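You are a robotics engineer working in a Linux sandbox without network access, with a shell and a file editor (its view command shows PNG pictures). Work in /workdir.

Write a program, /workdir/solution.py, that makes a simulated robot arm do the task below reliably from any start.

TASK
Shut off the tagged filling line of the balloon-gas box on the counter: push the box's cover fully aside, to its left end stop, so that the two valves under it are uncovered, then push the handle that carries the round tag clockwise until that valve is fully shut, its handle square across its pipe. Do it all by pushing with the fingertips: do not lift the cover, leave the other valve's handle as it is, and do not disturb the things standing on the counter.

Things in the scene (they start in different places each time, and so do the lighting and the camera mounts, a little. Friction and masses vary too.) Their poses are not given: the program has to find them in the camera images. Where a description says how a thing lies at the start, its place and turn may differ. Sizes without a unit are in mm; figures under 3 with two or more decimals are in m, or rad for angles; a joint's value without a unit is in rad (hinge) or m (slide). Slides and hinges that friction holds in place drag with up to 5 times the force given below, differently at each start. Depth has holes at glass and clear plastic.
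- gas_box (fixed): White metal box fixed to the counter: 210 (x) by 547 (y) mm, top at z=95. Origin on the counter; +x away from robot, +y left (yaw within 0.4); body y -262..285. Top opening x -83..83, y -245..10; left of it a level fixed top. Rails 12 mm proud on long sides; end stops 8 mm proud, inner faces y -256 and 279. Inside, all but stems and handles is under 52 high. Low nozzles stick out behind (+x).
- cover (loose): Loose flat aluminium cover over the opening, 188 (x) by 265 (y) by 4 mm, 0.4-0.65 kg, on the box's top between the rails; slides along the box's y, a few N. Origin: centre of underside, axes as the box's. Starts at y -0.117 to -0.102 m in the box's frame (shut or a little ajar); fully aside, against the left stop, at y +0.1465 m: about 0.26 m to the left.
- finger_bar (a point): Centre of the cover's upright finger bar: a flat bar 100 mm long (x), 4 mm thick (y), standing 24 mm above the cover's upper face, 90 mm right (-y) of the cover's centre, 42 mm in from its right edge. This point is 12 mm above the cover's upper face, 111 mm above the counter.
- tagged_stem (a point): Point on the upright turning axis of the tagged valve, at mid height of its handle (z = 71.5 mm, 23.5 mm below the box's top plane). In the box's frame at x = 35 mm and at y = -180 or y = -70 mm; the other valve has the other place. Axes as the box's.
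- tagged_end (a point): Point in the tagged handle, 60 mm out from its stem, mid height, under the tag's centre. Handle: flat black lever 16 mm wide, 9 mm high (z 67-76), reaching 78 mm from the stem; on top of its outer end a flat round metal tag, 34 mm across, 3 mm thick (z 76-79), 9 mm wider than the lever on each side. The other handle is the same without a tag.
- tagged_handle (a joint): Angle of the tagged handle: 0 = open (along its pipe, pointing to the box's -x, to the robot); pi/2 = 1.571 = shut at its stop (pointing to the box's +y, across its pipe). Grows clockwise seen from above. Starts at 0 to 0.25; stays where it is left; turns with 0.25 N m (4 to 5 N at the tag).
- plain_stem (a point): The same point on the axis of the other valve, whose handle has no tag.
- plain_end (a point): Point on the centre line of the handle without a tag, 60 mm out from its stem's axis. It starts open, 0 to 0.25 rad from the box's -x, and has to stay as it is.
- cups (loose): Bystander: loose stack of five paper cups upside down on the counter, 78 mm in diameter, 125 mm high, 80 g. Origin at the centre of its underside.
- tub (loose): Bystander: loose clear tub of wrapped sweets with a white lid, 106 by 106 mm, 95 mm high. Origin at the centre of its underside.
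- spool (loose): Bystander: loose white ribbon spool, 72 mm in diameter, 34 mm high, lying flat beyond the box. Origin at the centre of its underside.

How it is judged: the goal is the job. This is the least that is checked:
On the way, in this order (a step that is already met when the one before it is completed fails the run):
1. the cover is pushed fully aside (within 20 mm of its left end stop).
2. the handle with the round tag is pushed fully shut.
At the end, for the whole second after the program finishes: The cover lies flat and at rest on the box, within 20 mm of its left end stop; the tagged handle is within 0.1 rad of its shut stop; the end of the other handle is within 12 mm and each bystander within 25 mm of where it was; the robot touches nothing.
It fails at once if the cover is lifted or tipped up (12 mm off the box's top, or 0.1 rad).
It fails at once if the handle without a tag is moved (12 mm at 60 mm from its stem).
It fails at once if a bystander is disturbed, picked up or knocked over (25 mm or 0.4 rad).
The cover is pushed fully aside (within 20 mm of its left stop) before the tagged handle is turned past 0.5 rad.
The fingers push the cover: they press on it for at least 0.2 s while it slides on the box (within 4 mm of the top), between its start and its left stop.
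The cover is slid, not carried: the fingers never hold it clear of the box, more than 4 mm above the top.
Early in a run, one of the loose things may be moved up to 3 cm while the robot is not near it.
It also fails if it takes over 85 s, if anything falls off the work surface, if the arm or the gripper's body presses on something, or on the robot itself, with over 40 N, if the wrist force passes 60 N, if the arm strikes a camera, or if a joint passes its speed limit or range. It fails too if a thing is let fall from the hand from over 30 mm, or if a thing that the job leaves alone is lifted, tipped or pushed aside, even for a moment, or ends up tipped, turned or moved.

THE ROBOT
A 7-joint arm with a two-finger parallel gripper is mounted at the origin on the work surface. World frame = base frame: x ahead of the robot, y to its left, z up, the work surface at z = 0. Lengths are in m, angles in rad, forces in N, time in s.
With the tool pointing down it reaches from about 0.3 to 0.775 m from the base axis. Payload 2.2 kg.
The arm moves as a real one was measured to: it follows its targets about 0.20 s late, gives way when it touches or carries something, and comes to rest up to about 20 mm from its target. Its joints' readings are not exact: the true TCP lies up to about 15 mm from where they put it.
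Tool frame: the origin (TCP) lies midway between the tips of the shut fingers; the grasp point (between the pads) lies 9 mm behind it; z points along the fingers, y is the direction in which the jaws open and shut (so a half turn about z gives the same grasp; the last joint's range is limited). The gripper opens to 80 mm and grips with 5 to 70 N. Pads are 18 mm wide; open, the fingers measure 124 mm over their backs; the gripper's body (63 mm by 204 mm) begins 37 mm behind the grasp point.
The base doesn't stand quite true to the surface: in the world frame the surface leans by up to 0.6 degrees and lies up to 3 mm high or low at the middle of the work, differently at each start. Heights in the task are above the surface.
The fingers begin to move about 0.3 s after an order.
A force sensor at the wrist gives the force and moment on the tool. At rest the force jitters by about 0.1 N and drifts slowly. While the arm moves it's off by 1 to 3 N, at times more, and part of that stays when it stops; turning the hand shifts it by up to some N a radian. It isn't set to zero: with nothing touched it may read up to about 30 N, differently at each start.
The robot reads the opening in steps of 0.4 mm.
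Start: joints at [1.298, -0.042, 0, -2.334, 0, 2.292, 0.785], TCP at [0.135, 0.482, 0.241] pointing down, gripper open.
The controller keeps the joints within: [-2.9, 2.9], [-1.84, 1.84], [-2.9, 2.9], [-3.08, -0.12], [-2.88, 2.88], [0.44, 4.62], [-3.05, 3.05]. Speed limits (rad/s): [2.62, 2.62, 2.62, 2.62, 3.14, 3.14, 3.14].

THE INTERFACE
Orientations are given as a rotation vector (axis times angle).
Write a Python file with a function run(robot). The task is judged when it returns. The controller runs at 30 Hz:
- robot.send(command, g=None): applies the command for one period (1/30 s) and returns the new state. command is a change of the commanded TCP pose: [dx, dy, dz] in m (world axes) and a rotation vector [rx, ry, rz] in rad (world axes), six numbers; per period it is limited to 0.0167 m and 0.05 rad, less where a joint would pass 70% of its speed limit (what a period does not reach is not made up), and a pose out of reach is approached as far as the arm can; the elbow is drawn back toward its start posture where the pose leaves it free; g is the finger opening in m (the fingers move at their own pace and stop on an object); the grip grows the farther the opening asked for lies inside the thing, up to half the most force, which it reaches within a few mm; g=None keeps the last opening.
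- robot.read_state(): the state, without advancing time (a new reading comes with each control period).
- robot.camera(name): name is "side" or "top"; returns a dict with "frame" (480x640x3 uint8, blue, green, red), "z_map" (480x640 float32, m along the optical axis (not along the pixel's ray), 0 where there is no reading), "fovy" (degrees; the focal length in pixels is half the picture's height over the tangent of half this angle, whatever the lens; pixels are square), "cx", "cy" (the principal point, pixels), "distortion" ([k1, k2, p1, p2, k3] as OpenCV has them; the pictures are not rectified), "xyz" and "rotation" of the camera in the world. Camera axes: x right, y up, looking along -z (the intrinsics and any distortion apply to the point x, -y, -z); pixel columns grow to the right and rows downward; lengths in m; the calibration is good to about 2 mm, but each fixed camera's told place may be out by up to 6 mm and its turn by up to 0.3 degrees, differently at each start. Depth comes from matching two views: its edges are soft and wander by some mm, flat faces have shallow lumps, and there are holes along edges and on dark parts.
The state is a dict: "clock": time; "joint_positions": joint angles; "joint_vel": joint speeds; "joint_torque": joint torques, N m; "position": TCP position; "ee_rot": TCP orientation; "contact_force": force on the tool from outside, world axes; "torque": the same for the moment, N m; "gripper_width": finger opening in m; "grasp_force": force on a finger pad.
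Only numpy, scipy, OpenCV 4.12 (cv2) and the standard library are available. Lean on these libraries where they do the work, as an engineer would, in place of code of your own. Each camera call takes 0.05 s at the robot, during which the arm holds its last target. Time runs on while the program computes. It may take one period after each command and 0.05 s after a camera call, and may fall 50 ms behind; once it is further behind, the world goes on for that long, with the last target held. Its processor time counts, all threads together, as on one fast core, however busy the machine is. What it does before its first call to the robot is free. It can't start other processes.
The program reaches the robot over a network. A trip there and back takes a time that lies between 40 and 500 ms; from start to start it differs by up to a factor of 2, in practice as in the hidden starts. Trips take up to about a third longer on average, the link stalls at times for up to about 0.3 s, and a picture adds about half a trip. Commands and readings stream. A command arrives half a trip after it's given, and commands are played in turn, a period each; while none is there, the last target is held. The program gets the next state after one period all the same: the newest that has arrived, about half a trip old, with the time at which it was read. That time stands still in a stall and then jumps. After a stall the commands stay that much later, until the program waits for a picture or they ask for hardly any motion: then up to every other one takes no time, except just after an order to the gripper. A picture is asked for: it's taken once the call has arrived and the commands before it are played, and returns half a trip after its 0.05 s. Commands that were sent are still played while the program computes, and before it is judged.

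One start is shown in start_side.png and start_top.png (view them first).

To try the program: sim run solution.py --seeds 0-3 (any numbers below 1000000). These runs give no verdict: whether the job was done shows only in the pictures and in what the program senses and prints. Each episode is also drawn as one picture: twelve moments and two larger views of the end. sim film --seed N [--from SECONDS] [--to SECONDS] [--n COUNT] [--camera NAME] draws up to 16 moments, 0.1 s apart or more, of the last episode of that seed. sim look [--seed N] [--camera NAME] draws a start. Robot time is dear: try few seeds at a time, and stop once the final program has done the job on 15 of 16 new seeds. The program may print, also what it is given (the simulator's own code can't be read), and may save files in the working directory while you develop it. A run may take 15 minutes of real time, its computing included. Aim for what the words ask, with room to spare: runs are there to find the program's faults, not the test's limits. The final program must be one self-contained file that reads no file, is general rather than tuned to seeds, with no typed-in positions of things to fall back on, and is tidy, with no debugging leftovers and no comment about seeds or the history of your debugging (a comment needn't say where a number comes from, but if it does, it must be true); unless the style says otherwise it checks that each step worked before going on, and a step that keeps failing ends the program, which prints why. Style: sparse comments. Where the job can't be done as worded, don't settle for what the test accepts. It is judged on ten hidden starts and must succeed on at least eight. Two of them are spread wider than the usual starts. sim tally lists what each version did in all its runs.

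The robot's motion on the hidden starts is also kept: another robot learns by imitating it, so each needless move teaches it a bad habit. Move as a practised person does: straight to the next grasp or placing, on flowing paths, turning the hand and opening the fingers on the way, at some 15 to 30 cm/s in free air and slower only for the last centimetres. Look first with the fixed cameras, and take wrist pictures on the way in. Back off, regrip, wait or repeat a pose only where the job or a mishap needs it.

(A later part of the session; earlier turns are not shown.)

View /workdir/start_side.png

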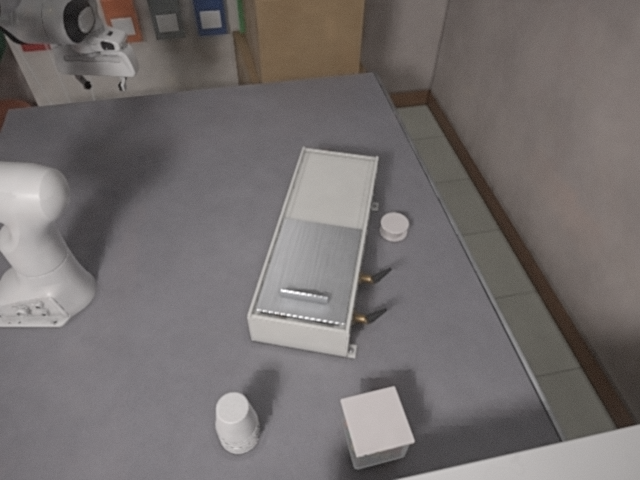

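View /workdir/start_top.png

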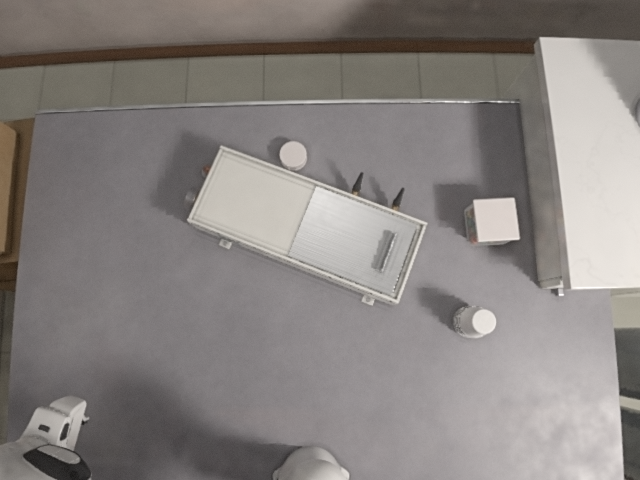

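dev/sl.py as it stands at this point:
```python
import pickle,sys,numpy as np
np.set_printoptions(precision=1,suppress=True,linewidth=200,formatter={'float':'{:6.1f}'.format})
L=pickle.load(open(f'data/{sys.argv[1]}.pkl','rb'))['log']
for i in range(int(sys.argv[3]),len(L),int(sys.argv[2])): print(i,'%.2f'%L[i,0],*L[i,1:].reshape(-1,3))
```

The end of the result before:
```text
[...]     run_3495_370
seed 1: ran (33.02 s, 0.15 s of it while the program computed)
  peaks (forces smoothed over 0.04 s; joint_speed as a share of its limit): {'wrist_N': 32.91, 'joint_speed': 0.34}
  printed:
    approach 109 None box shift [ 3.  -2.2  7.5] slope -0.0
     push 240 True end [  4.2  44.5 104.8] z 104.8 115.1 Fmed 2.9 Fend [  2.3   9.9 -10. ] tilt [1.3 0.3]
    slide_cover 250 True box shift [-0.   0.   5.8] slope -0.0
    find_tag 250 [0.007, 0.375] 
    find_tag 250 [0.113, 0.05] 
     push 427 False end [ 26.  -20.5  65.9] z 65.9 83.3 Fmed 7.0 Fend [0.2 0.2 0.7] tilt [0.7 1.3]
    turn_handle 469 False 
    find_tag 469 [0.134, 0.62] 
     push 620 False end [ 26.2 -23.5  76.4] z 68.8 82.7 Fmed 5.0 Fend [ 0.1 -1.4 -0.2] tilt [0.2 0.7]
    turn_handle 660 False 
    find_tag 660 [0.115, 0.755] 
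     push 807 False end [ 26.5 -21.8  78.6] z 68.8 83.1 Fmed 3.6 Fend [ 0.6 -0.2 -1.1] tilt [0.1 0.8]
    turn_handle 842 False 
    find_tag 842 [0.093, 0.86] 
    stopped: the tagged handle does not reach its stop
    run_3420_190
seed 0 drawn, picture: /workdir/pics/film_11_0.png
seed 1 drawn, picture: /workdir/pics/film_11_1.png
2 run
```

```bash
cd /workdir; python3 dev/sl.py run_3495_370 4 90; python3 dev/sl.py run_3420_190 4 100 | head -90
```

View /workdir/pics/film_11_0.png

```text
90 3.92 [ -13.8 -226.0  183.9] [-102.7 -166.9  200.1] [   0.0    0.0    0.0] [  -0.6   -0.7    0.9] [   0.6   -0.5    0.2] [   0.0    0.0    0.3]
94 4.07 [  -3.7 -233.3  179.2] [ -71.2 -189.5  197.6] [   0.0    0.0    0.0] [  -0.9    0.4   -1.3] [   1.1   -0.4   -0.4] [   0.0    0.0    0.3]
98 4.21 [   0.0 -236.0  172.6] [ -45.3 -207.9  194.1] [   0.0    0.0    0.0] [  -1.8   -0.2   -0.5] [   1.2   -0.6   -0.6] [   0.0    0.0    0.3]
102 4.33 [  -0.0 -236.0  162.8] [ -26.8 -221.7  190.2] [   0.0    0.0    0.0] [  -0.4    0.3   -0.2] [   0.9   -0.8   -0.6] [   0.0    0.0    0.3]
106 4.47 [  -0.0 -236.0  158.7] [ -12.0 -232.1  185.0] [   0.0    0.0    0.0] [  -0.7   -0.5    0.1] [   0.5   -0.9   -0.5] [   0.2    0.4   -0.0]
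110 5.08 [  -5.8 -235.4  157.7] [  -8.9 -236.6  156.5] [   0.0   -0.0   -0.0] [   0.2    0.1   -0.2] [  -0.1    0.3    0.0] [   0.5    0.7   -0.0]
114 5.22 [  -4.9 -235.5  150.3] [  -8.8 -236.8  156.5] [   0.0   -0.0   -0.0] [   0.2    0.3   -0.5] [  -0.1    0.3   -0.0] [   1.0    0.9    0.0]
118 5.33 [  -3.8 -235.6  141.0] [  -8.7 -236.9  156.5] [   0.0   -0.0   -0.0] [   0.2    0.2   -0.4] [  -0.1    0.3   -0.0] [   1.4    1.1    0.0]
122 5.49 [  -2.7 -235.7  131.7] [  -8.6 -236.3  156.2] [   0.0   -0.0   -0.0] [   0.1    0.4   -0.6] [  -0.0    0.2    0.0] [   1.8    1.3    0.1]
126 5.62 [  -1.6 -235.5  122.5] [  -8.0 -235.0  154.2] [   0.0    0.0   -0.0] [   0.7   -0.2   -0.7] [   0.2    0.1    0.0] [   2.1    1.3    0.1]
130 5.77 [  -0.6 -232.0  114.1] [  -7.2 -234.7  147.2] [   0.0    0.0   -0.0] [   0.1    0.0   -0.7] [   0.3    0.1   -0.0] [   2.5    1.2    0.2]
134 5.87 [  -0.1 -224.1  109.6] [  -6.7 -234.9  140.1] [   0.0    0.0   -0.0] [  -0.2    0.3   -0.7] [   0.2    0.1   -0.0] [   2.9    1.1    0.2]
138 6.02 [   0.0 -215.8  109.0] [  -5.4 -235.1  129.0] [   0.0    0.5    0.0] [   0.7   -0.2   -0.4] [   0.1    0.1   -0.0] [   3.3    1.0    0.3]
142 6.16 [   0.0 -205.7  109.0] [  -2.5 -233.6  119.9] [   0.0    0.2    0.0] [   0.6    0.3   -0.4] [   0.0    0.2    0.0] [   3.6    0.9    0.3]
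146 6.28 [   0.0 -195.7  109.0] [  -0.4 -228.6  113.8] [   0.0    0.1    0.0] [   0.6    0.6   -0.2] [  -0.1    0.2    0.2] [   3.7    0.8    0.2]
150 6.41 [   0.0 -182.0  108.9] [   0.7 -217.7  109.5] [   0.0    0.0   -0.0] [   0.5    0.2    0.1] [  -0.0    0.2    0.1] [   3.7    0.8    0.0]
154 6.52 [  -0.0 -162.7  107.2] [   1.3 -208.5  108.5] [   0.0    0.0   -0.3] [   0.7    0.6    0.3] [   0.2    0.2    0.1] [   3.7    0.8    0.0]
158 6.69 [   0.0 -141.7  103.3] [   2.4 -198.6  108.5] [   0.0    0.0   -2.7] [  -0.4    1.3   -0.2] [   0.2    0.1   -0.1] [   3.7    0.8    0.0]
162 6.83 [  -0.0 -120.6  100.0] [   2.4 -189.7  108.6] [   0.0    0.0   -4.5] [  -0.4    2.0    0.1] [   0.1    0.2   -0.1] [   3.7    0.8    0.0]
166 6.95 [  -0.0  -99.3   99.0] [   2.4 -176.7  108.5] [   0.0    0.0   -4.5] [   0.7    2.7   -1.8] [  -0.0    0.2   -0.0] [   3.7    0.8    0.0]
170 7.09 [   0.0  -78.0   99.0] [   2.8 -157.0  107.7] [   0.0    0.0   -4.5] [   2.7    4.8  -13.6] [   0.1    0.0   -0.1] [   3.7    0.8    0.0]
174 7.22 [  -0.0  -57.1   99.0] [   4.2 -136.8  107.7] [   0.0    0.2   -4.5] [   0.2    3.7   -8.7] [   0.3   -0.3   -0.1] [   3.7    0.8    0.0]
178 7.35 [  -0.0  -37.2   99.0] [   4.4 -117.8  107.8] [   0.0    0.9   -4.5] [  -0.5    3.5   -9.3] [   0.3   -0.3   -0.1] [   3.7    0.8    0.0]
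182 7.49 [   0.0  -16.8   99.0] [   4.0  -95.6  107.9] [   0.0    1.4   -4.5] [   0.7    3.2   -9.5] [   0.1   -0.1    0.0] [   3.7    0.8    0.0]
186 7.62 [   0.0    4.4   99.0] [   3.8  -75.4  108.0] [   0.0    0.9   -4.5] [   0.2    3.5   -8.2] [   0.1   -0.1    0.0] [   3.7    0.8    0.0]
190 7.72 [  -0.0   17.5   99.0] [   3.6  -58.4  108.0] [   0.0    1.7   -4.5] [   0.9    3.3   -7.9] [   0.1   -0.1    0.1] [   3.7    0.8    0.0]
194 7.88 [  -0.0   25.4   99.0] [   3.3  -35.4  108.1] [   0.0    2.1   -4.5] [   0.4    2.9   -8.8] [   0.1   -0.1    0.1] [   3.7    0.8    0.0]
198 8.03 [   0.0   29.8   99.0] [   2.9  -12.2  108.3] [   0.0    2.3   -4.5] [   0.4    3.2   -7.7] [   0.1   -0.1    0.1] [   3.7    0.8    0.0]
202 8.16 [  -0.0   34.4   99.0] [   2.7    6.6  108.3] [   0.0    2.0   -4.5] [   0.6    3.4   -8.6] [   0.1   -0.1    0.1] [   3.7    0.8    0.0]
206 8.30 [  -0.0   39.2   99.0] [   2.9   20.8  108.4] [   0.0    1.6   -4.5] [   0.2    3.1   -9.3] [   0.2   -0.1    0.2] [   3.7    0.8    0.0]
210 8.41 [   0.0   42.7   99.0] [   3.4   26.7  108.4] [   0.0    1.8   -4.5] [   1.0    3.5   -9.6] [   0.1   -0.1    0.2] [   3.7    0.8    0.0]
214 8.55 [  -0.0   46.2   99.0] [   4.1   30.7  108.5] [   0.0    2.1   -4.5] [   1.0    3.6   -9.3] [   0.1   -0.1    0.2] [   3.7    0.8    0.0]
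218 8.69 [   0.0   49.6   99.0] [   4.5   34.0  108.5] [   0.0    2.4   -4.5] [   1.0    4.0   -9.4] [   0.0   -0.1    0.2] [   3.7    0.8    0.0]
222 8.82 [   0.0   53.0   99.0] [   4.8   37.6  108.5] [   0.0    2.7   -4.5] [   0.8    3.6   -8.8] [   0.0   -0.1    0.1] [   3.7    0.8    0.0]
226 8.95 [   0.0   56.5   99.0] [   5.0   41.3  108.5] [   0.0    2.9   -4.5] [   1.2    4.6   -9.3] [   0.1   -0.2    0.1] [   3.7    0.8    0.0]
230 9.09 [   0.0   60.1   99.0] [   4.9   43.2  108.6] [   0.0    3.1   -4.5] [   1.9    7.2   -9.7] [  -0.2   -0.0    0.0] [   3.7    0.8    0.0]
234 9.22 [   0.0   61.5   99.0] [   4.8   43.2  108.6] [   0.0    4.3   -4.5] [   2.2    9.1  -10.3] [  -0.4    0.1    0.0] [   3.7    0.8    0.0]
238 9.30 [   0.0   62.0   99.0] [   4.7   43.3  108.7] [   0.0    6.0   -4.5] [   2.6    9.9  -10.7] [  -0.5    0.1    0.0] [   3.7    0.8    0.0]
242 9.45 [   1.7   55.1  102.8] [   4.3   43.8  108.7] [   0.0    3.9   -2.9] [   3.3   11.6  -10.9] [  -0.8    0.3   -0.1] [   3.7    0.8    0.0]
246 9.62 [   4.2   44.4  108.5] [   4.0   44.1  108.8] [   0.0    0.6   -0.5] [   3.5   14.2  -11.2] [  -1.0    0.4   -0.2] [   3.7    0.8    0.0]
250 10.22 [   4.7   42.2  100.8] [   7.6   39.1  100.2] [   0.0    0.0    0.0] [   0.4    0.5    0.0] [  -1.2    0.5   -0.1] [   3.6    0.8    0.0]
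254 10.35 [   4.7   37.8  105.1] [   8.5   37.8  100.6] [   0.0    0.0    0.0] [   0.0    0.4   -0.2] [  -1.2    0.5   -0.2] [   3.1    1.2    0.2]
258 10.45 [   4.7   29.0  113.8] [   8.3   38.1  100.6] [   0.0    0.0    0.0] [   0.3   -0.2    0.0] [  -1.1    0.5   -0.1] [   2.6    1.5    0.5]
262 10.62 [   3.6   15.5  121.3] [   8.1   38.6  100.9] [   0.0    0.0    0.0] [   0.2   -0.2   -0.2] [  -1.1    0.5   -0.1] [   2.2    1.7    0.8]
266 10.71 [   0.4   -5.1  124.8] [   8.3   38.0  101.9] [   0.0    0.0    0.0] [   0.2   -0.2   -0.3] [  -1.1    0.5   -0.1] [   1.7    2.0    1.0]
270 10.88 [  -4.5  -32.0  125.0] [   9.6   32.7  108.0] [   0.0    0.0    0.0] [   0.5   -0.2    0.3] [  -0.9    0.3   -0.1] [   1.2    2.1    1.2]
274 10.98 [  -9.9  -60.9  125.0] [  10.7   25.0  114.6] [   0.0    0.0    0.0] [  -0.3   -0.4   -0.0] [  -0.7    0.1   -0.1] [   0.7    2.2    1.3]
278 11.14 [ -15.2  -89.7  125.0] [  10.0    7.1  122.6] [   0.0    0.0    0.0] [   0.9   -0.3   -1.0] [  -0.6    0.1   -0.2] [   0.7    2.2    1.3]
282 11.28 [ -20.5 -118.5  125.0] [   6.8  -16.6  124.8] [   0.0    0.0    0.0] [   0.5   -0.5   -0.5] [  -0.6    0.2   -0.2] [   0.7    2.2    1.3]
286 11.38 [ -25.9 -147.4  125.0] [   3.2  -37.1  124.4] [   0.0    0.0    0.0] [   0.4   -0.0   -0.2] [  -0.5    0.4   -0.2] [   0.7    2.2    1.3]
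290 11.55 [ -30.5 -172.7  125.0] [  -3.6  -74.1  123.5] [   0.0    0.0    0.0] [   0.5    0.1    0.3] [  -0.5    0.6   -0.2] [   0.7    2.2    1.3]
294 11.65 [ -34.1 -191.8  124.2] [  -7.9  -96.6  123.5] [   0.0    0.0    0.0] [  -0.5   -0.0   -1.1] [  -0.4    0.6   -0.2] [   0.7    2.2    1.3]
298 11.82 [ -36.3 -204.0  118.6] [ -15.5 -133.4  123.9] [   0.0    0.0    0.0] [   0.7    0.8   -0.5] [  -0.4    0.7   -0.2] [   0.7    2.2    1.3]
302 11.95 [ -37.5 -210.5  108.3] [ -21.6 -161.3  124.4] [   0.0    0.0    0.0] [  -1.3    0.4    0.3] [  -0.4    0.7   -0.2] [   0.7    2.2    1.3]
306 12.08 [ -37.8 -211.9   95.7] [ -27.2 -184.2  124.8] [   0.0    0.0    0.0] [   0.1    0.2   -0.6] [  -0.3    0.6   -0.3] [   0.7    2.2    1.3]
310 12.21 [ -37.8 -211.9   87.4] [ -31.6 -199.0  123.1] [   0.0    0.0    0.0] [   0.3    1.1   -1.4] [  -0.2    0.5   -0.2] [   0.4    2.3    1.3]
314 12.35 [ -37.8 -211.9   79.4] [ -35.2 -208.0  115.7] [   0.0    0.0    0.0] [   0.3   -0.2   -0.7] [  -0.1    0.3   -0.2] [  -0.0    2.5    1.2]
318 12.47 [ -37.8 -211.9   71.8] [ -37.6 -211.4  106.4] [   0.0    0.0    0.0] [   0.9   -0.4   -0.8] [  -0.1    0.2   -0.1] [  -0.2    2.6    1.1]
322 12.61 [ -37.8 -211.9   69.0] [ -39.1 -212.2   94.7] [   0.0    0.0    0.0] [   0.7   -0.3   -0.3] [  -0.2    0.2   -0.1] [  -0.1    2.6    1.1]
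326 12.73 [ -37.5 -209.2   69.0] [ -39.6 -211.3   85.9] [   0.0    0.2   -0.0] [  -0.1    0.6   -0.2] [  -0.3    0.2   -0.0] [   0.1    2.6    1.1]
330 12.88 [ -36.7 -203.0   69.0] [ -40.3 -210.2   76.9] [   0.0    0.1    0.0] [   0.0    0.2   -0.2] [  -0.3    0.2    0.0] [   0.4    2.5    1.1]
334 12.97 [ -36.5 -197.0   69.0] [ -40.7 -209.9   72.7] [  -0.0    0.0    0.0] [  -0.8    0.4   -0.4] [  -0.3    0.2    0.0] [   0.7    2.2    1.1]
338 13.13 [ -37.0 -191.0   69.0] [ -41.5 -209.2   68.8] [  -0.0    0.0   -0.0] [   0.1    0.8   -0.0] [  -0.3    0.3    0.1] [   1.2    2.0    1.1]
342 13.28 [ -36.9 -185.0   69.0] [ -38.6 -204.1   69.9] [   0.0    0.0   -0.0] [  -0.2    0.7    0.5] [  -0.1    0.1   -0.0] [   1.5    1.9    1.1]
346 13.42 [ -36.2 -179.0   69.0] [ -36.6 -197.5   70.8] [   0.0    0.0   -0.0] [  -0.1    0.5   -0.3] [  -0.0    0.1   -0.1] [   1.5    1.9    0.9]
350 13.54 [ -34.8 -173.2   69.0] [ -36.7 -195.8   70.5] [   0.0    0.0   -0.0] [   0.5    5.0   -1.2] [  -0.2    0.3   -0.3] [   1.5    1.9    0.7]
354 13.63 [ -33.7 -169.5   69.0] [ -36.6 -195.6   70.7] [   0.3    1.0   -0.0] [   0.5    5.7   -0.8] [  -0.3    0.4   -0.3] [   1.5    1.9    0.5]
358 13.80 [ -32.8 -167.3   69.0] [ -36.7 -192.1   70.7] [   1.0    2.6    0.0] [   0.9    6.1   -1.5] [  -0.6    0.5   -0.4] [   1.5    1.9    0.3]
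362 13.92 [ -31.3 -164.0   69.0] [ -36.6 -187.3   70.7] [   1.7    3.5    0.0] [   1.5    6.2   -1.0] [  -0.7    0.5   -0.4] [   1.5    1.9    0.1]
366 14.07 [ -28.4 -158.6   69.0] [ -35.0 -178.0   70.7] [   2.0    3.3    0.0] [   0.7    4.3   -0.8] [  -0.6    0.4   -0.2] [   1.5    1.9   -0.2]
370 14.22 [ -29.1 -161.4   69.7] [ -29.2 -164.8   83.2] [   1.6    2.4   -0.0] [  -1.2    0.0   -1.5] [  -0.1   -0.5    0.1] [   1.5    1.9   -0.3]
374 14.31 [ -33.8 -172.9   71.7] [ -29.4 -159.0   80.4] [   0.4    0.7   -0.0] [   0.0   -0.2   -0.6] [  -0.0   -0.4    0.3] [   1.5    1.9   -0.3]
378 14.49 [ -35.6 -177.5   72.5] [ -26.7 -153.0   78.3] [   0.0    0.0    0.0] [   6.6    2.0  -13.0] [  -0.0   -0.3    0.2] [   1.5    1.9   -0.3]
382 14.59 [ -36.5 -181.5   74.5] [ -26.4 -152.5   78.6] [   0.0    0.0    0.0] [   1.1   -0.7   -3.3] [  -0.0   -0.3    0.2] [   1.4    1.4   -1.6]
386 14.75 [ -37.2 -184.8   80.9] [ -26.7 -155.1   78.4] [   0.0    0.0    0.0] [  -0.9   -4.6   -4.0] [   0.1   -0.6    0.3] [   1.3    0.8   -2.9]
390 14.87 [ -37.2 -185.2   94.4] [ -28.1 -163.1   78.4] [   0.0    0.0    0.0] [  -0.8   -2.8   -2.8] [   0.1   -0.7    0.2] [   1.2    0.7   -4.1]
394 15.03 [ -37.2 -185.2  113.9] [ -30.2 -173.2   78.5] [   0.0    0.0    0.0] [  -0.9   -1.9   -2.2] [   0.0   -0.4    0.0] [   0.8    0.6   -5.1]
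398 15.15 [ -37.2 -185.2  132.0] [ -33.0 -180.5   77.6] [   0.0    0.0    0.0] [   0.5    0.5    0.5] [  -0.1   -0.0   -0.2] [   0.3    0.6   -5.9]
402 15.28 [ -37.2 -185.2  143.9] [ -35.0 -185.5   80.5] [   0.0    0.0    0.0] [  -0.5    0.6    0.9] [  -0.2    0.4   -0.3] [  -0.1    0.6   -6.1]
406 15.38 [ -37.2 -185.2  149.5] [ -35.0 -185.9   88.6] [   0.0    0.0    0.0] [  -0.3    0.9    0.8] [  -0.3    0.5   -0.1] [  -0.4    0.7   -6.1]
410 16.02 [ -37.4 -185.4  149.3] [ -37.7 -185.1  147.1] [   0.0    0.0    0.0] [  -0.2    0.2   -0.2] [  -0.3    0.1    0.1] [  -0.6    0.7   -6.1]
414 16.14 [ -38.5 -187.1  143.4] [ -38.7 -185.4  146.2] [   0.0    0.0    0.0] [  -0.4    0.1    0.2] [  -0.4    0.2    0.1] [  -0.5    0.7   -6.0]
418 16.28 [ -40.5 -190.3  131.9] [ -39.2 -185.6  145.8] [   0.0    0.0    0.0] [  -0.2    0.2    0.0] [  -0.4    0.3    0.1] [  -0.4    0.6   -6.0]
422 16.40 [ -41.7 -192.2  115.4] [ -39.7 -185.7  145.3] [   0.0    0.0    0.0] [  -0.0    0.7   -0.1] [  -0.4    0.3    0.1] [  -0.2    0.4   -6.0]
426 16.56 [ -42.0 -192.7  100.2] [ -40.1 -186.0  141.7] [   0.0    0.0    0.0] [  -0.4    0.2   -0.4] [  -0.4    0.1    0.1] [  -0.0    0.3   -6.0]
430 16.68 [ -42.0 -192.7   90.9] [ -41.2 -188.4  133.7] [   0.0    0.0    0.0] [   0.3    0.3   -0.6] [  -0.4    0.0    0.0] [   0.1    0.1   -6.0]
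434 16.82 [ -42.0 -192.7   82.9] [ -42.7 -192.5  120.2] [   0.0    0.0    0.0] [  -0.5    0.1   -0.7] [  -0.4   -0.0   -0.0] [   0.3   -0.1   -6.0]
438 16.91 [ -42.0 -192.7   74.9] [ -43.6 -194.5  109.0] [   0.0    0.0    0.0] [  -0.8    0.6    0.3] [  -0.3    0.0   -0.1] [   0.4    0.1   -6.0]
442 17.08 [ -42.0 -192.7   69.5] [ -44.5 -196.0   89.8] [   0.0    0.0    0.0] [  -0.5    0.6   -0.7] [  -0.4    0.2   -0.1] [   0.7    0.4   -6.0]
446 17.22 [ -42.0 -192.7   69.0] [ -45.1 -196.0   79.9] [   0.4    0.9    0.0] [  -0.6    0.2    0.5] [  -0.4    0.2   -0.0] [   1.1    0.9   -6.0]
450 17.32 [ -41.1 -190.7   69.0] [ -45.4 -195.8   73.9] [   0.8    1.7    0.0] [  -0.2    0.2    0.2] [  -0.4    0.2   -0.0] [   1.5    1.3   -6.0]
454 17.48 [ -38.7 -185.7   69.0] [ -46.0 -195.5   66.2] [   0.9    1.9    0.0] [  -0.6    0.2    0.8] [  -0.4    0.2    0.0] [   2.0    1.7   -5.9]
458 17.61 [ -36.4 -180.4   69.0] [ -46.4 -194.9   62.6] [   0.3    2.2    0.0] [   0.1   -0.1    0.9] [  -0.4    0.1    0.1] [   2.5    2.0   -5.4]
462 17.75 [ -35.0 -173.7   69.0] [ -43.9 -191.8   62.9] [   0.5    1.7   -0.0] [   0.4    0.4    0.2] [  -0.3   -0.1    0.3] [   3.0    2.2   -4.5]
466 17.86 [ -32.4 -166.4   69.0] [ -39.2 -186.8   64.5] [   0.4    0.8   -0.0] [  -0.6   -0.2    0.5] [  -0.1   -0.3    0.1] [   3.0    2.2   -3.8]
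470 17.99 [ -29.2 -160.0   69.0] [ -35.3 -179.2   65.6] [   0.2    0.3    0.0] [  -0.2   -0.3   -0.3] [  -0.1   -0.2    0.2] [   3.0    2.2   -3.2]
474 18.14 [ -25.6 -154.6   69.0] [ -34.4 -175.8   65.4] [   0.1    0.1    0.0] [   1.7    4.7   -1.7] [  -0.2    0.2   -0.1] [   3.0    2.2   -2.8]
478 18.28 [ -23.1 -151.4   69.0] [ -33.8 -173.5   65.8] [   0.7    0.8    0.0] [   1.1    4.9   -0.3] [  -0.3    0.6   -0.2] [   3.0    2.2   -2.3]
482 18.38 [ -20.6 -148.6   69.0] [ -32.9 -170.6   65.9] [   1.5    1.5   -0.0] [   1.7    4.7   -1.1] [  -0.4    0.7   -0.2] [   3.0    2.2   -1.9]
486 18.54 [ -17.5 -145.7   69.0] [ -30.1 -164.1   66.0] [   2.2    2.0   -0.0] [   2.2    4.5   -1.1] [  -0.5    0.8   -0.2] [   3.0    2.2   -1.5]
490 18.68 [ -12.8 -142.1   69.0] [ -27.4 -159.4   66.2] [   2.5    1.7    0.0] [   2.2    4.0   -0.1] [  -0.6    0.8   -0.2] [   3.0    2.2   -1.1]
< truncated lines 102-107 >
...49 [  15.7 -134.0   69.0] [   6.6 -131.2   82.6] [   1.8    0.0    0.0] [  -1.1   -0.3   -1.1] [   0.1   -1.2    0.1] [   3.0    2.2   -0.8]
518 19.61 [  22.3 -134.0   69.0] [   9.1 -130.0   78.5] [   0.6    0.0    0.0] [   7.3    0.2  -17.6] [   0.0   -1.0    0.1] [   3.0    2.2   -2.5]
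522 19.75 [  27.1 -134.0   69.0] [  12.7 -129.0   78.7] [   0.2    0.0    0.0] [   6.0   -0.4  -12.8] [   0.0   -1.0    0.1] [   3.0    2.2   -3.8]
526 19.88 [  30.9 -134.0   69.0] [  14.8 -128.9   79.0] [   0.3    0.0    0.0] [   4.9    0.3   -6.5] [  -0.1   -0.6    0.1] [   3.0    2.2   -5.1]
530 19.99 [  33.2 -134.0   69.0] [  15.8 -128.8   79.1] [   1.1    0.0    0.0] [   5.1   -1.7   -7.3] [  -0.3   -0.1    0.1] [   3.0    2.2   -6.5]
534 20.15 [  35.3 -134.0   69.0] [  19.5 -128.4   79.1] [   2.0    0.0    0.0] [   5.2   -1.1   -8.6] [  -0.3    0.2    0.1] [   3.0    2.2   -7.8]
538 20.29 [  38.9 -134.0   69.0] [  24.1 -128.3   79.1] [   2.2    0.0    0.0] [   5.4   -1.2   -9.1] [  -0.3    0.2    0.1] [   3.0    2.2   -9.2]
542 20.37 [  41.3 -133.8   69.3] [  26.7 -128.3   79.1] [   2.2    0.0    0.0] [   5.4   -0.4   -9.7] [  -0.3    0.1    0.1] [   3.0    2.2  -10.5]
546 20.52 [  32.7 -131.2   74.1] [  27.9 -128.4   79.1] [   1.1    0.0    0.0] [  10.5   -0.1  -13.7] [  -0.4    0.4    0.1] [   3.0    2.2  -10.5]
550 20.67 [  24.1 -128.5   78.8] [  28.0 -128.4   79.2] [   0.1    0.0    0.0] [  11.7   -1.0  -12.1] [  -0.4    0.7    0.2] [   3.0    2.2  -10.5]
100 4.33 [   0.0 -236.0  168.2] [ -30.2 -198.4  194.2] [   0.0    0.0    0.0] [  -2.7   -1.2    0.1] [  -0.2    0.1   -0.6] [   0.1    0.0    0.2]
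104 4.47 [   0.0 -236.0  160.3] [ -18.9 -218.2  188.8] [   0.0    0.0    0.0] [  -2.9   -1.3    0.4] [  -0.2    0.2   -0.5] [   0.1    0.0    0.2]
108 4.58 [   0.0 -236.0  158.0] [ -11.4 -230.1  183.5] [   0.0    0.0    0.0] [  -3.0   -0.5   -0.6] [  -0.3    0.1   -0.4] [   1.0    0.6   -0.1]
112 5.21 [  -2.8 -234.0  147.4] [  -5.7 -231.4  147.3] [   0.0   -0.0   -0.0] [  -0.5    0.5   -0.7] [   0.7   -0.0   -0.0] [   1.5    0.4    0.0]
116 5.34 [  -2.2 -234.4  138.9] [  -5.7 -231.6  147.3] [   0.0   -0.0   -0.0] [  -0.3    0.3   -0.7] [   0.7   -0.1   -0.1] [   1.9    0.1    0.1]
120 5.47 [  -1.5 -234.9  129.6] [  -5.6 -231.5  147.3] [   0.0   -0.0   -0.0] [  -0.1    0.4   -0.7] [   0.7   -0.1   -0.1] [   2.3   -0.2    0.1]
124 5.62 [  -0.8 -234.6  120.3] [  -4.9 -230.6  146.6] [   0.0    0.0   -0.0] [   0.3    0.2   -0.7] [   1.0   -0.2   -0.0] [   2.6   -0.6    0.2]
128 5.76 [  -0.2 -230.1  112.5] [  -4.2 -230.5  142.6] [   0.0    0.0   -0.0] [  -0.1    0.5   -0.7] [   1.2   -0.4   -0.1] [   2.9   -1.1    0.2]
132 5.89 [  -0.0 -221.5  109.2] [  -3.9 -231.1  134.3] [   0.0    0.0   -0.0] [   0.0    0.3    0.1] [   1.4   -0.5   -0.2] [   3.1   -1.6    0.3]
136 6.03 [  -0.0 -212.2  109.0] [  -3.7 -231.7  125.2] [   0.0    0.0   -0.0] [  -0.3    1.1   -0.2] [   1.4   -0.4   -0.1] [   3.4   -2.0    0.3]
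140 6.12 [  -0.0 -202.9  109.0] [  -3.4 -231.0  118.6] [   0.0    0.0    0.0] [  -0.1    0.7   -0.1] [   1.4   -0.4    0.0] [   3.8   -2.5    0.3]
144 6.28 [   0.0 -192.5  109.0] [  -1.1 -224.6  110.7] [   0.0    0.0   -0.0] [  -0.0    0.7    0.7] [   1.2   -0.2   -0.3] [   4.1   -2.7    0.1]
148 6.42 [  -0.0 -177.4  108.7] [   1.4 -216.7  109.4] [   0.0    0.0   -0.0] [  -0.4    0.4   -0.4] [   1.0   -0.2   -0.3] [   4.1   -2.7    0.0]
152 6.56 [   0.0 -157.1  106.3] [   3.4 -210.4  109.2] [   0.0    0.0   -0.7] [  -0.5    1.4   -0.6] [   0.5   -0.0   -0.2] [   4.1   -2.7    0.0]
156 6.67 [   0.0 -137.8  102.6] [   4.0 -204.9  109.2] [   0.0    0.8   -3.4] [   0.3    2.2   -0.9] [   0.1    0.1   -0.1] [   4.1   -2.7    0.0]
160 6.82 [   0.0 -118.4   99.7] [   4.7 -194.9  109.2] [   0.0    1.6   -4.6] [  -0.2    1.9   -0.1] [  -0.1    0.2   -0.0] [   4.1   -2.7    0.0]
164 6.95 [   0.0  -98.7   99.0] [   5.4 -179.9  108.9] [   0.0    2.4   -4.5] [   0.9    1.9   -2.3] [  -0.2    0.2   -0.0] [   4.1   -2.7    0.0]
168 7.08 [  -0.0  -79.5   99.0] [   5.5 -160.4  105.8] [   0.0    3.4   -4.5] [  -0.2    1.8   -2.7] [  -0.1    0.3   -0.0] [   4.1   -2.7    0.0]
172 7.21 [   0.0  -59.3   99.0] [   5.6 -139.9  104.9] [   0.0    4.0   -4.5] [   2.1    3.3   -8.5] [  -0.1    0.3    0.0] [   4.1   -2.7    0.0]
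176 7.37 [  -0.0  -40.6   99.0] [   5.7 -115.2  104.8] [   0.0    5.2   -4.5] [   1.9    3.7   -9.5] [  -0.0    0.2   -0.0] [   4.1   -2.7    0.0]
180 7.49 [  -0.0  -15.6   99.0] [   5.7  -94.9  104.8] [   0.0    3.5   -4.5] [   1.1    3.7   -9.5] [   0.1    0.2    0.0] [   4.1   -2.7    0.0]
184 7.56 [  -0.0    2.9   99.0] [   5.7  -83.9  104.8] [   0.0    3.8   -4.5] [   1.5    3.7   -8.5] [   0.1    0.2    0.0] [   4.1   -2.7    0.0]
188 7.74 [   0.0   12.5   99.0] [   5.7  -53.4  104.8] [   0.0    5.5   -4.5] [   1.3    4.0   -9.9] [   0.3    0.2    0.1] [   4.1   -2.7    0.0]
192 7.89 [   0.0   23.3   99.0] [   5.7  -29.1  104.8] [   0.0    3.9   -4.5] [   0.4    3.1   -7.9] [   0.3    0.1    0.1] [   4.1   -2.7    0.0]
196 8.01 [  -0.0   28.3   99.0] [   5.6  -10.6  104.8] [   0.0    3.5   -4.5] [   0.4    2.2   -8.4] [   0.2    0.1    0.1] [   4.1   -2.7    0.0]
200 8.17 [   0.0   33.5   99.0] [   5.5   12.2  104.8] [   0.0    3.0   -4.5] [  -0.3    2.7   -7.9] [   0.4    0.0    0.3] [   4.1   -2.7    0.0]
204 8.26 [   0.0   38.1   99.0] [   5.5   20.9  104.8] [   0.0    2.7   -4.5] [   0.4    2.4   -8.0] [   0.3   -0.0    0.3] [   4.1   -2.7    0.0]
208 8.41 [   0.0   42.9   99.0] [   5.2   28.0  104.8] [   0.0    2.2   -4.5] [  -0.4    2.4   -8.1] [   0.2   -0.1    0.2] [   4.1   -2.7    0.0]
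212 8.55 [  -0.0   46.5   99.0] [   5.0   30.5  104.8] [   0.0    2.4   -4.5] [  -0.1    2.7   -8.2] [   0.1   -0.1    0.1] [   4.1   -2.7    0.0]
216 8.68 [  -0.0   49.0   99.0] [   4.9   32.5  104.8] [   0.0    3.1   -4.5] [  -0.0    3.3   -8.0] [   0.1   -0.1    0.1] [   4.1   -2.7    0.0]
220 8.82 [   0.0   51.8   99.0] [   4.7   35.9  104.8] [   0.0    3.7   -4.5] [   0.0    3.4   -8.5] [   0.0   -0.1    0.0] [   4.1   -2.7    0.0]
224 8.95 [   0.0   55.1   99.0] [   4.5   39.9  104.8] [   0.0    4.0   -4.5] [  -0.0    3.0   -8.1] [   0.0   -0.1    0.0] [   4.1   -2.7    0.0]
228 9.09 [   0.0   59.2   99.0] [   4.2   44.2  104.8] [   0.0    4.0   -4.5] [   2.7    8.0   -9.3] [   0.0   -0.1    0.0] [   4.1   -2.7    0.0]
232 9.20 [  -0.0   62.0   99.0] [   4.2   44.3  104.8] [   0.0    4.6   -4.5] [   2.1    6.4   -9.5] [  -0.1   -0.1   -0.1] [   4.1   -2.7    0.0]
236 9.36 [  -0.0   62.9   99.0] [   4.2   44.4  104.8] [   0.0    6.0   -4.5] [   2.4    8.4   -9.9] [  -0.1   -0.1   -0.1] [   4.1   -2.7    0.0]
240 9.49 [   0.1   62.7   99.2] [   4.2   44.5  104.8] [   0.0    7.1   -4.4] [   2.4   10.0  -10.3] [  -0.3   -0.1   -0.2] [   4.1   -2.7    0.0]
244 9.62 [   2.1   53.4  102.4] [   4.2   44.6  104.8] [   0.0    3.7   -2.2] [   2.8   11.9  -10.8] [  -0.4   -0.1   -0.2] [   4.1   -2.7    0.0]
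248 9.76 [   4.1   44.1  105.6] [   4.2   44.7  104.9] [   0.0    0.2   -0.1] [   3.3   13.6  -10.9] [  -0.5   -0.1   -0.2] [   4.1   -2.7    0.0]
252 10.32 [   4.2   42.2  101.3] [   6.2   38.0  102.1] [   0.0    0.0    0.0] [  -0.3    1.1   -0.8] [  -0.4    0.1   -0.1] [   4.0   -2.4   -0.1]
256 10.51 [   4.2   36.8  106.8] [   6.7   35.9  102.6] [   0.0    0.0    0.0] [  -0.6    0.6   -0.6] [  -0.4    0.1   -0.2] [   3.7   -2.0    0.1]
260 10.66 [   4.0   27.0  115.9] [   6.6   36.7  102.6] [   0.0    0.0    0.0] [  -0.3    0.4   -0.4] [  -0.4    0.1   -0.1] [   3.4   -1.6    0.4]
264 10.78 [   1.4   12.4  122.5] [   6.6   36.7  102.6] [   0.0    0.0    0.0] [  -0.1    0.3   -0.2] [  -0.4    0.1   -0.1] [   3.0   -1.4    0.6]
268 10.91 [  -4.1   -7.3  125.0] [   6.6   34.2  103.7] [   0.0    0.0    0.0] [  -0.4   -0.1    0.0] [  -0.4    0.2   -0.1] [   2.7   -1.0    1.0]
272 11.03 [ -12.2  -32.5  125.0] [   6.6   28.1  108.4] [   0.0    0.0    0.0] [   0.1    0.2   -0.5] [  -0.4    0.2   -0.2] [   2.4   -0.6    1.4]
276 11.13 [ -20.3  -57.6  125.0] [   6.8   21.5  114.2] [   0.0    0.0    0.0] [  -0.1   -0.1    0.0] [  -0.3    0.2   -0.2] [   2.1   -0.3    1.7]
280 11.30 [ -26.5  -76.8  125.0] [   5.5    4.3  123.1] [   0.0    0.0    0.0] [  -0.5   -0.7   -0.8] [  -0.3   -0.0   -0.2] [   2.1   -0.3    1.7]
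284 11.41 [ -31.1  -91.3  122.9] [   1.0  -11.6  125.5] [   0.0    0.0    0.0] [  -0.8   -0.1    0.5] [  -0.1    0.1   -0.1] [   2.1   -0.3    1.7]
288 11.57 [ -34.2 -100.8  116.3] [  -9.2  -43.0  125.9] [   0.0    0.0    0.0] [   0.2    0.6   -0.1] [   0.0    0.3   -0.2] [   2.1   -0.3    1.7]
292 11.72 [ -35.7 -105.6  105.1] [ -18.2  -69.5  125.6] [   0.0    0.0    0.0] [   0.1    2.0   -0.5] [   0.1    0.4   -0.3] [   2.1   -0.3    1.7]
296 11.85 [ -35.9 -106.2   93.8] [ -25.1  -87.9  125.4] [   0.0    0.0    0.0] [   0.4    1.1   -1.3] [   0.2    0.4   -0.3] [   2.0   -0.2    1.7]
300 11.97 [ -35.9 -106.2   85.8] [ -29.4  -98.4  123.2] [   0.0    0.0    0.0] [  -0.6    1.9   -0.5] [   0.2    0.3   -0.2] [   1.5    0.0    1.5]
304 12.11 [ -35.9 -106.2   77.8] [ -33.4 -105.4  116.4] [   0.0    0.0    0.0] [  -0.2    0.8    0.0] [   0.2    0.2   -0.2] [   1.1    0.5    1.2]
308 12.24 [ -35.9 -106.2   70.7] [ -35.7 -108.0  105.8] [   0.0    0.0    0.0] [  -0.0    0.6   -0.9] [   0.2    0.2   -0.1] [   1.0    0.9    1.0]
312 12.39 [ -35.9 -106.2   69.0] [ -37.0 -108.2   93.0] [   0.0    0.3    0.0] [  -0.2    0.4    0.0] [   0.1    0.2   -0.1] [   1.1    1.2    0.9]
316 12.52 [ -35.8 -103.6   69.0] [ -37.4 -108.3   84.3] [   0.0    0.9    0.0] [   0.4   -0.6   -1.3] [   0.1    0.2   -0.1] [   1.2    1.4    0.9]
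320 12.62 [ -35.5  -98.1   69.0] [ -37.6 -108.3   77.8] [   0.1    1.2    0.0] [  -0.2   -0.3   -0.3] [   0.0    0.2   -0.1] [   1.4    1.7    0.9]
324 12.79 [ -35.6  -92.0   69.0] [ -37.9 -107.5   70.4] [  -0.3    1.1    0.0] [   0.4   -0.1    0.1] [   0.0    0.3   -0.0] [   1.7    2.0    0.9]
328 12.91 [ -36.7  -85.4   69.0] [ -37.8 -105.8   68.7] [  -0.1    0.8    0.0] [  -0.4    0.3    0.2] [   0.1    0.3    0.1] [   1.9    2.1    0.9]
332 13.04 [ -37.1  -78.6   69.0] [ -36.8 -100.7   68.7] [   0.0    0.4    0.0] [   0.1   -0.0   -0.7] [   0.2    0.2    0.0] [   2.1    2.1    1.0]
336 13.18 [ -36.7  -72.2   69.0] [ -35.6  -92.8   68.7] [   0.0    0.2    0.0] [   3.1    8.4   -0.9] [   0.2    0.2    0.0] [   2.1    2.1    1.0]
340 13.32 [ -35.8  -67.2   69.0] [ -35.8  -92.9   68.7] [   0.1    0.6    0.0] [  -0.2    5.4   -0.1] [   0.1    0.2   -0.3] [   2.1    2.1    1.0]
344 13.43 [ -35.4  -65.3   69.0] [ -35.8  -92.7   68.8] [   0.6    2.5    0.0] [  -0.4    8.1    0.7] [  -0.0    0.1   -0.5] [   2.1    2.1    1.1]
348 13.52 [ -35.2  -64.6   69.0] [ -35.8  -92.5   68.8] [   1.3    5.0    0.0] [  -0.3    9.3    0.2] [  -0.2    0.1   -0.6] [   2.1    2.1    1.1]
352 13.65 [ -35.1  -64.2   69.0] [ -35.8  -92.1   68.9] [   2.0    7.6    0.0] [   0.4   11.3    0.4] [  -0.6    0.1   -0.7] [   2.1    2.1    1.1]
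356 13.84 [ -34.7  -62.7   69.0] [ -36.0  -87.1   69.0] [   2.8    9.5    0.0] [   1.6    9.7    1.0] [  -0.7    0.2   -0.7] [   2.1    2.1    1.2]
360 13.97 [ -33.3  -58.5   69.0] [ -35.0  -81.3   69.3] [   3.8   10.0    0.0] [   2.7   11.5   -0.9] [  -0.7    0.1   -0.6] [   2.1    2.1    1.1]
364 14.12 [ -31.1  -53.6   69.0] [ -34.6  -75.9   69.3] [   4.9    9.8   -0.0] [   4.7   11.3   -1.6] [  -0.7    0.2   -0.4] [   2.1    2.1    1.1]
368 14.26 [ -28.6  -49.0   69.0] [ -34.0  -70.6   69.3] [   5.9    9.7    0.0] [   5.2   11.5   -2.0] [  -0.7    0.1   -0.3] [   2.1    2.1    1.1]
372 14.36 [ -25.4  -44.3   69.0] [ -33.2  -65.8   69.5] [   6.9    9.2    0.0] [   2.9    5.8   -1.6] [  -0.6    0.1   -0.2] [   2.1    2.1    1.0]
376 14.47 [ -20.9  -39.0   69.0] [ -29.1  -56.0   71.5] [   7.7    7.9    0.0] [   2.1    5.1    0.4] [  -0.4   -0.3    0.1] [   2.1    2.1    0.9]
380 14.63 [ -10.4  -30.5   69.0] [ -20.4  -36.8   83.3] [   6.3    4.0    0.0] [  -0.5   -0.9   -1.5] [  -0.0   -1.0    0.8] [   2.1    2.1   -0.4]
384 14.74 [   1.1  -24.8   69.0] [ -16.9  -25.0   80.6] [   3.0    1.1    0.0] [   0.1   -0.7   -0.6] [   0.1   -1.0    1.0] [   2.1    2.1   -2.2]
388 14.92 [   8.8  -24.0   69.0] [ -11.8  -20.7   79.4] [   1.3    0.0    0.0] [   0.3   -0.7   -0.9] [   0.1   -1.1    0.9] [   2.1    2.1   -3.6]
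392 15.03 [  13.3  -24.0   69.0] [  -6.4  -20.0   78.4] [   1.1    0.0    0.0] [  11.1    1.3  -14.6] [   0.1   -1.3    0.7] [   2.1    2.1   -5.0]
396 15.19 [  15.5  -24.0   69.0] [  -0.6  -19.7   78.3] [   1.9    0.0    0.0] [  12.8   -0.4  -18.0] [   0.1   -0.8    0.4] [   2.1    2.1   -6.3]
400 15.30 [  19.0  -24.0   69.0] [   2.6  -19.9   78.9] [   2.2    0.0    0.0] [   0.3   -0.7   -0.7] [   0.2   -0.3    0.3] [   2.1    2.1   -7.6]
404 15.44 [  22.3  -24.0   69.0] [   7.0  -20.0   78.6] [   2.5    0.0    0.0] [  -0.3    0.1   -1.9] [   0.2    0.1    0.2] [   2.1    2.1   -8.8]
408 15.53 [  25.3  -24.0   69.0] [   8.3  -20.0   78.5] [   3.0    0.0    0.0] [   1.0   -0.4   -1.1] [   0.2    0.6    0.2] [   2.1    2.1  -10.0]
412 15.70 [  28.2  -24.0   69.0] [  12.2  -20.1   78.2] [   3.5    0.0    0.0] [   2.3   -0.1   -2.6] [   0.2    0.7    0.1] [   2.1    2.1  -11.2]
416 15.84 [  31.2  -24.0   69.0] [  14.2  -20.1   77.4] [   4.0    0.0    0.0] [   7.0   -0.5   -6.6] [   0.2    1.0    0.1] [   2.1    2.1  -12.0]
420 15.99 [  34.3  -24.0   69.0] [  20.7  -20.3   73.3] [   4.4    0.0    0.0] [   0.3    0.2   -0.5] [   0.2    0.7    0.1] [   2.1    2.1  -12.0]
424 16.09 [  39.9  -24.0   69.0] [  25.1  -20.4   67.2] [   3.7    0.0    0.0] [   0.5    0.4    0.3] [   0.2    0.8    0.1] [   2.1    2.1  -11.9]
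428 16.25 [  39.9  -23.6   68.7] [  32.3  -20.7   63.2] [   3.4    0.0    0.0] [   0.2   -0.6   -0.6] [   0.2    0.4    0.1] [   2.1    2.1  -11.7]
432 16.39 [  30.3  -21.7   67.0] [  37.5  -20.9   62.7] [   1.3    0.0    0.0] [   0.1   -0.2   -0.5] [   0.2    0.0    0.1] [   2.1    2.1  -11.7]
436 16.49 [  24.0  -20.5   65.9] [  41.0  -20.9   62.4] [   0.0    0.0    0.0] [   0.5   -0.4   -0.6] [   0.2   -0.2    0.1] [   2.1    2.1  -11.7]
440 16.64 [  21.3  -20.5   67.3] [  45.5  -20.9   62.0] [   0.0    0.0    0.0] [  -0.5   -0.2   -1.6] [   0.2   -0.6    0.1] [   1.8    1.8  -11.0]
444 16.75 [  16.9  -20.5   72.1] [  45.3  -20.7   61.7] [   0.0    0.0    0.0] [  -0.8   -0.2   -4.0] [   0.2   -0.8    0.1] [   1.3    1.4  -10.1]
448 16.92 [  16.0  -20.5   84.0] [  39.4  -19.2   61.4] [   0.0    0.0    0.0] [  -1.3    0.4   -4.7] [   0.2   -0.9    0.1] [   1.0    0.9   -9.1]
452 17.01 [  16.0  -20.5  102.2] [  35.0  -18.1   61.6] [   0.0    0.0    0.0] [  -0.9    0.2   -3.8] [   0.2   -0.8    0.1] [   0.7    0.3   -8.2]
456 17.19 [  16.0  -20.5  123.2] [  26.7  -17.5   62.3] [   0.0    0.0    0.0] [  -0.6   -0.9    0.2] [   0.2   -0.4    0.1] [   0.5   -0.2   -7.6]
Traceback (most recent call last):
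  File "/workdir/dev/sl.py", line 4, in <module>
    for i in range(int(sys.argv[3]),len(L),int(sys.argv[2])): print(i,'%.2f'%L[i,0],*L[i,1:].reshape(-1,3))
                                                              ~~~~~^^^^^^^^^^^^^^^^^^^^^^^^^^^^^^^^^^^^^^^^
BrokenPipeError: [Errno 32] Broken pipe
```

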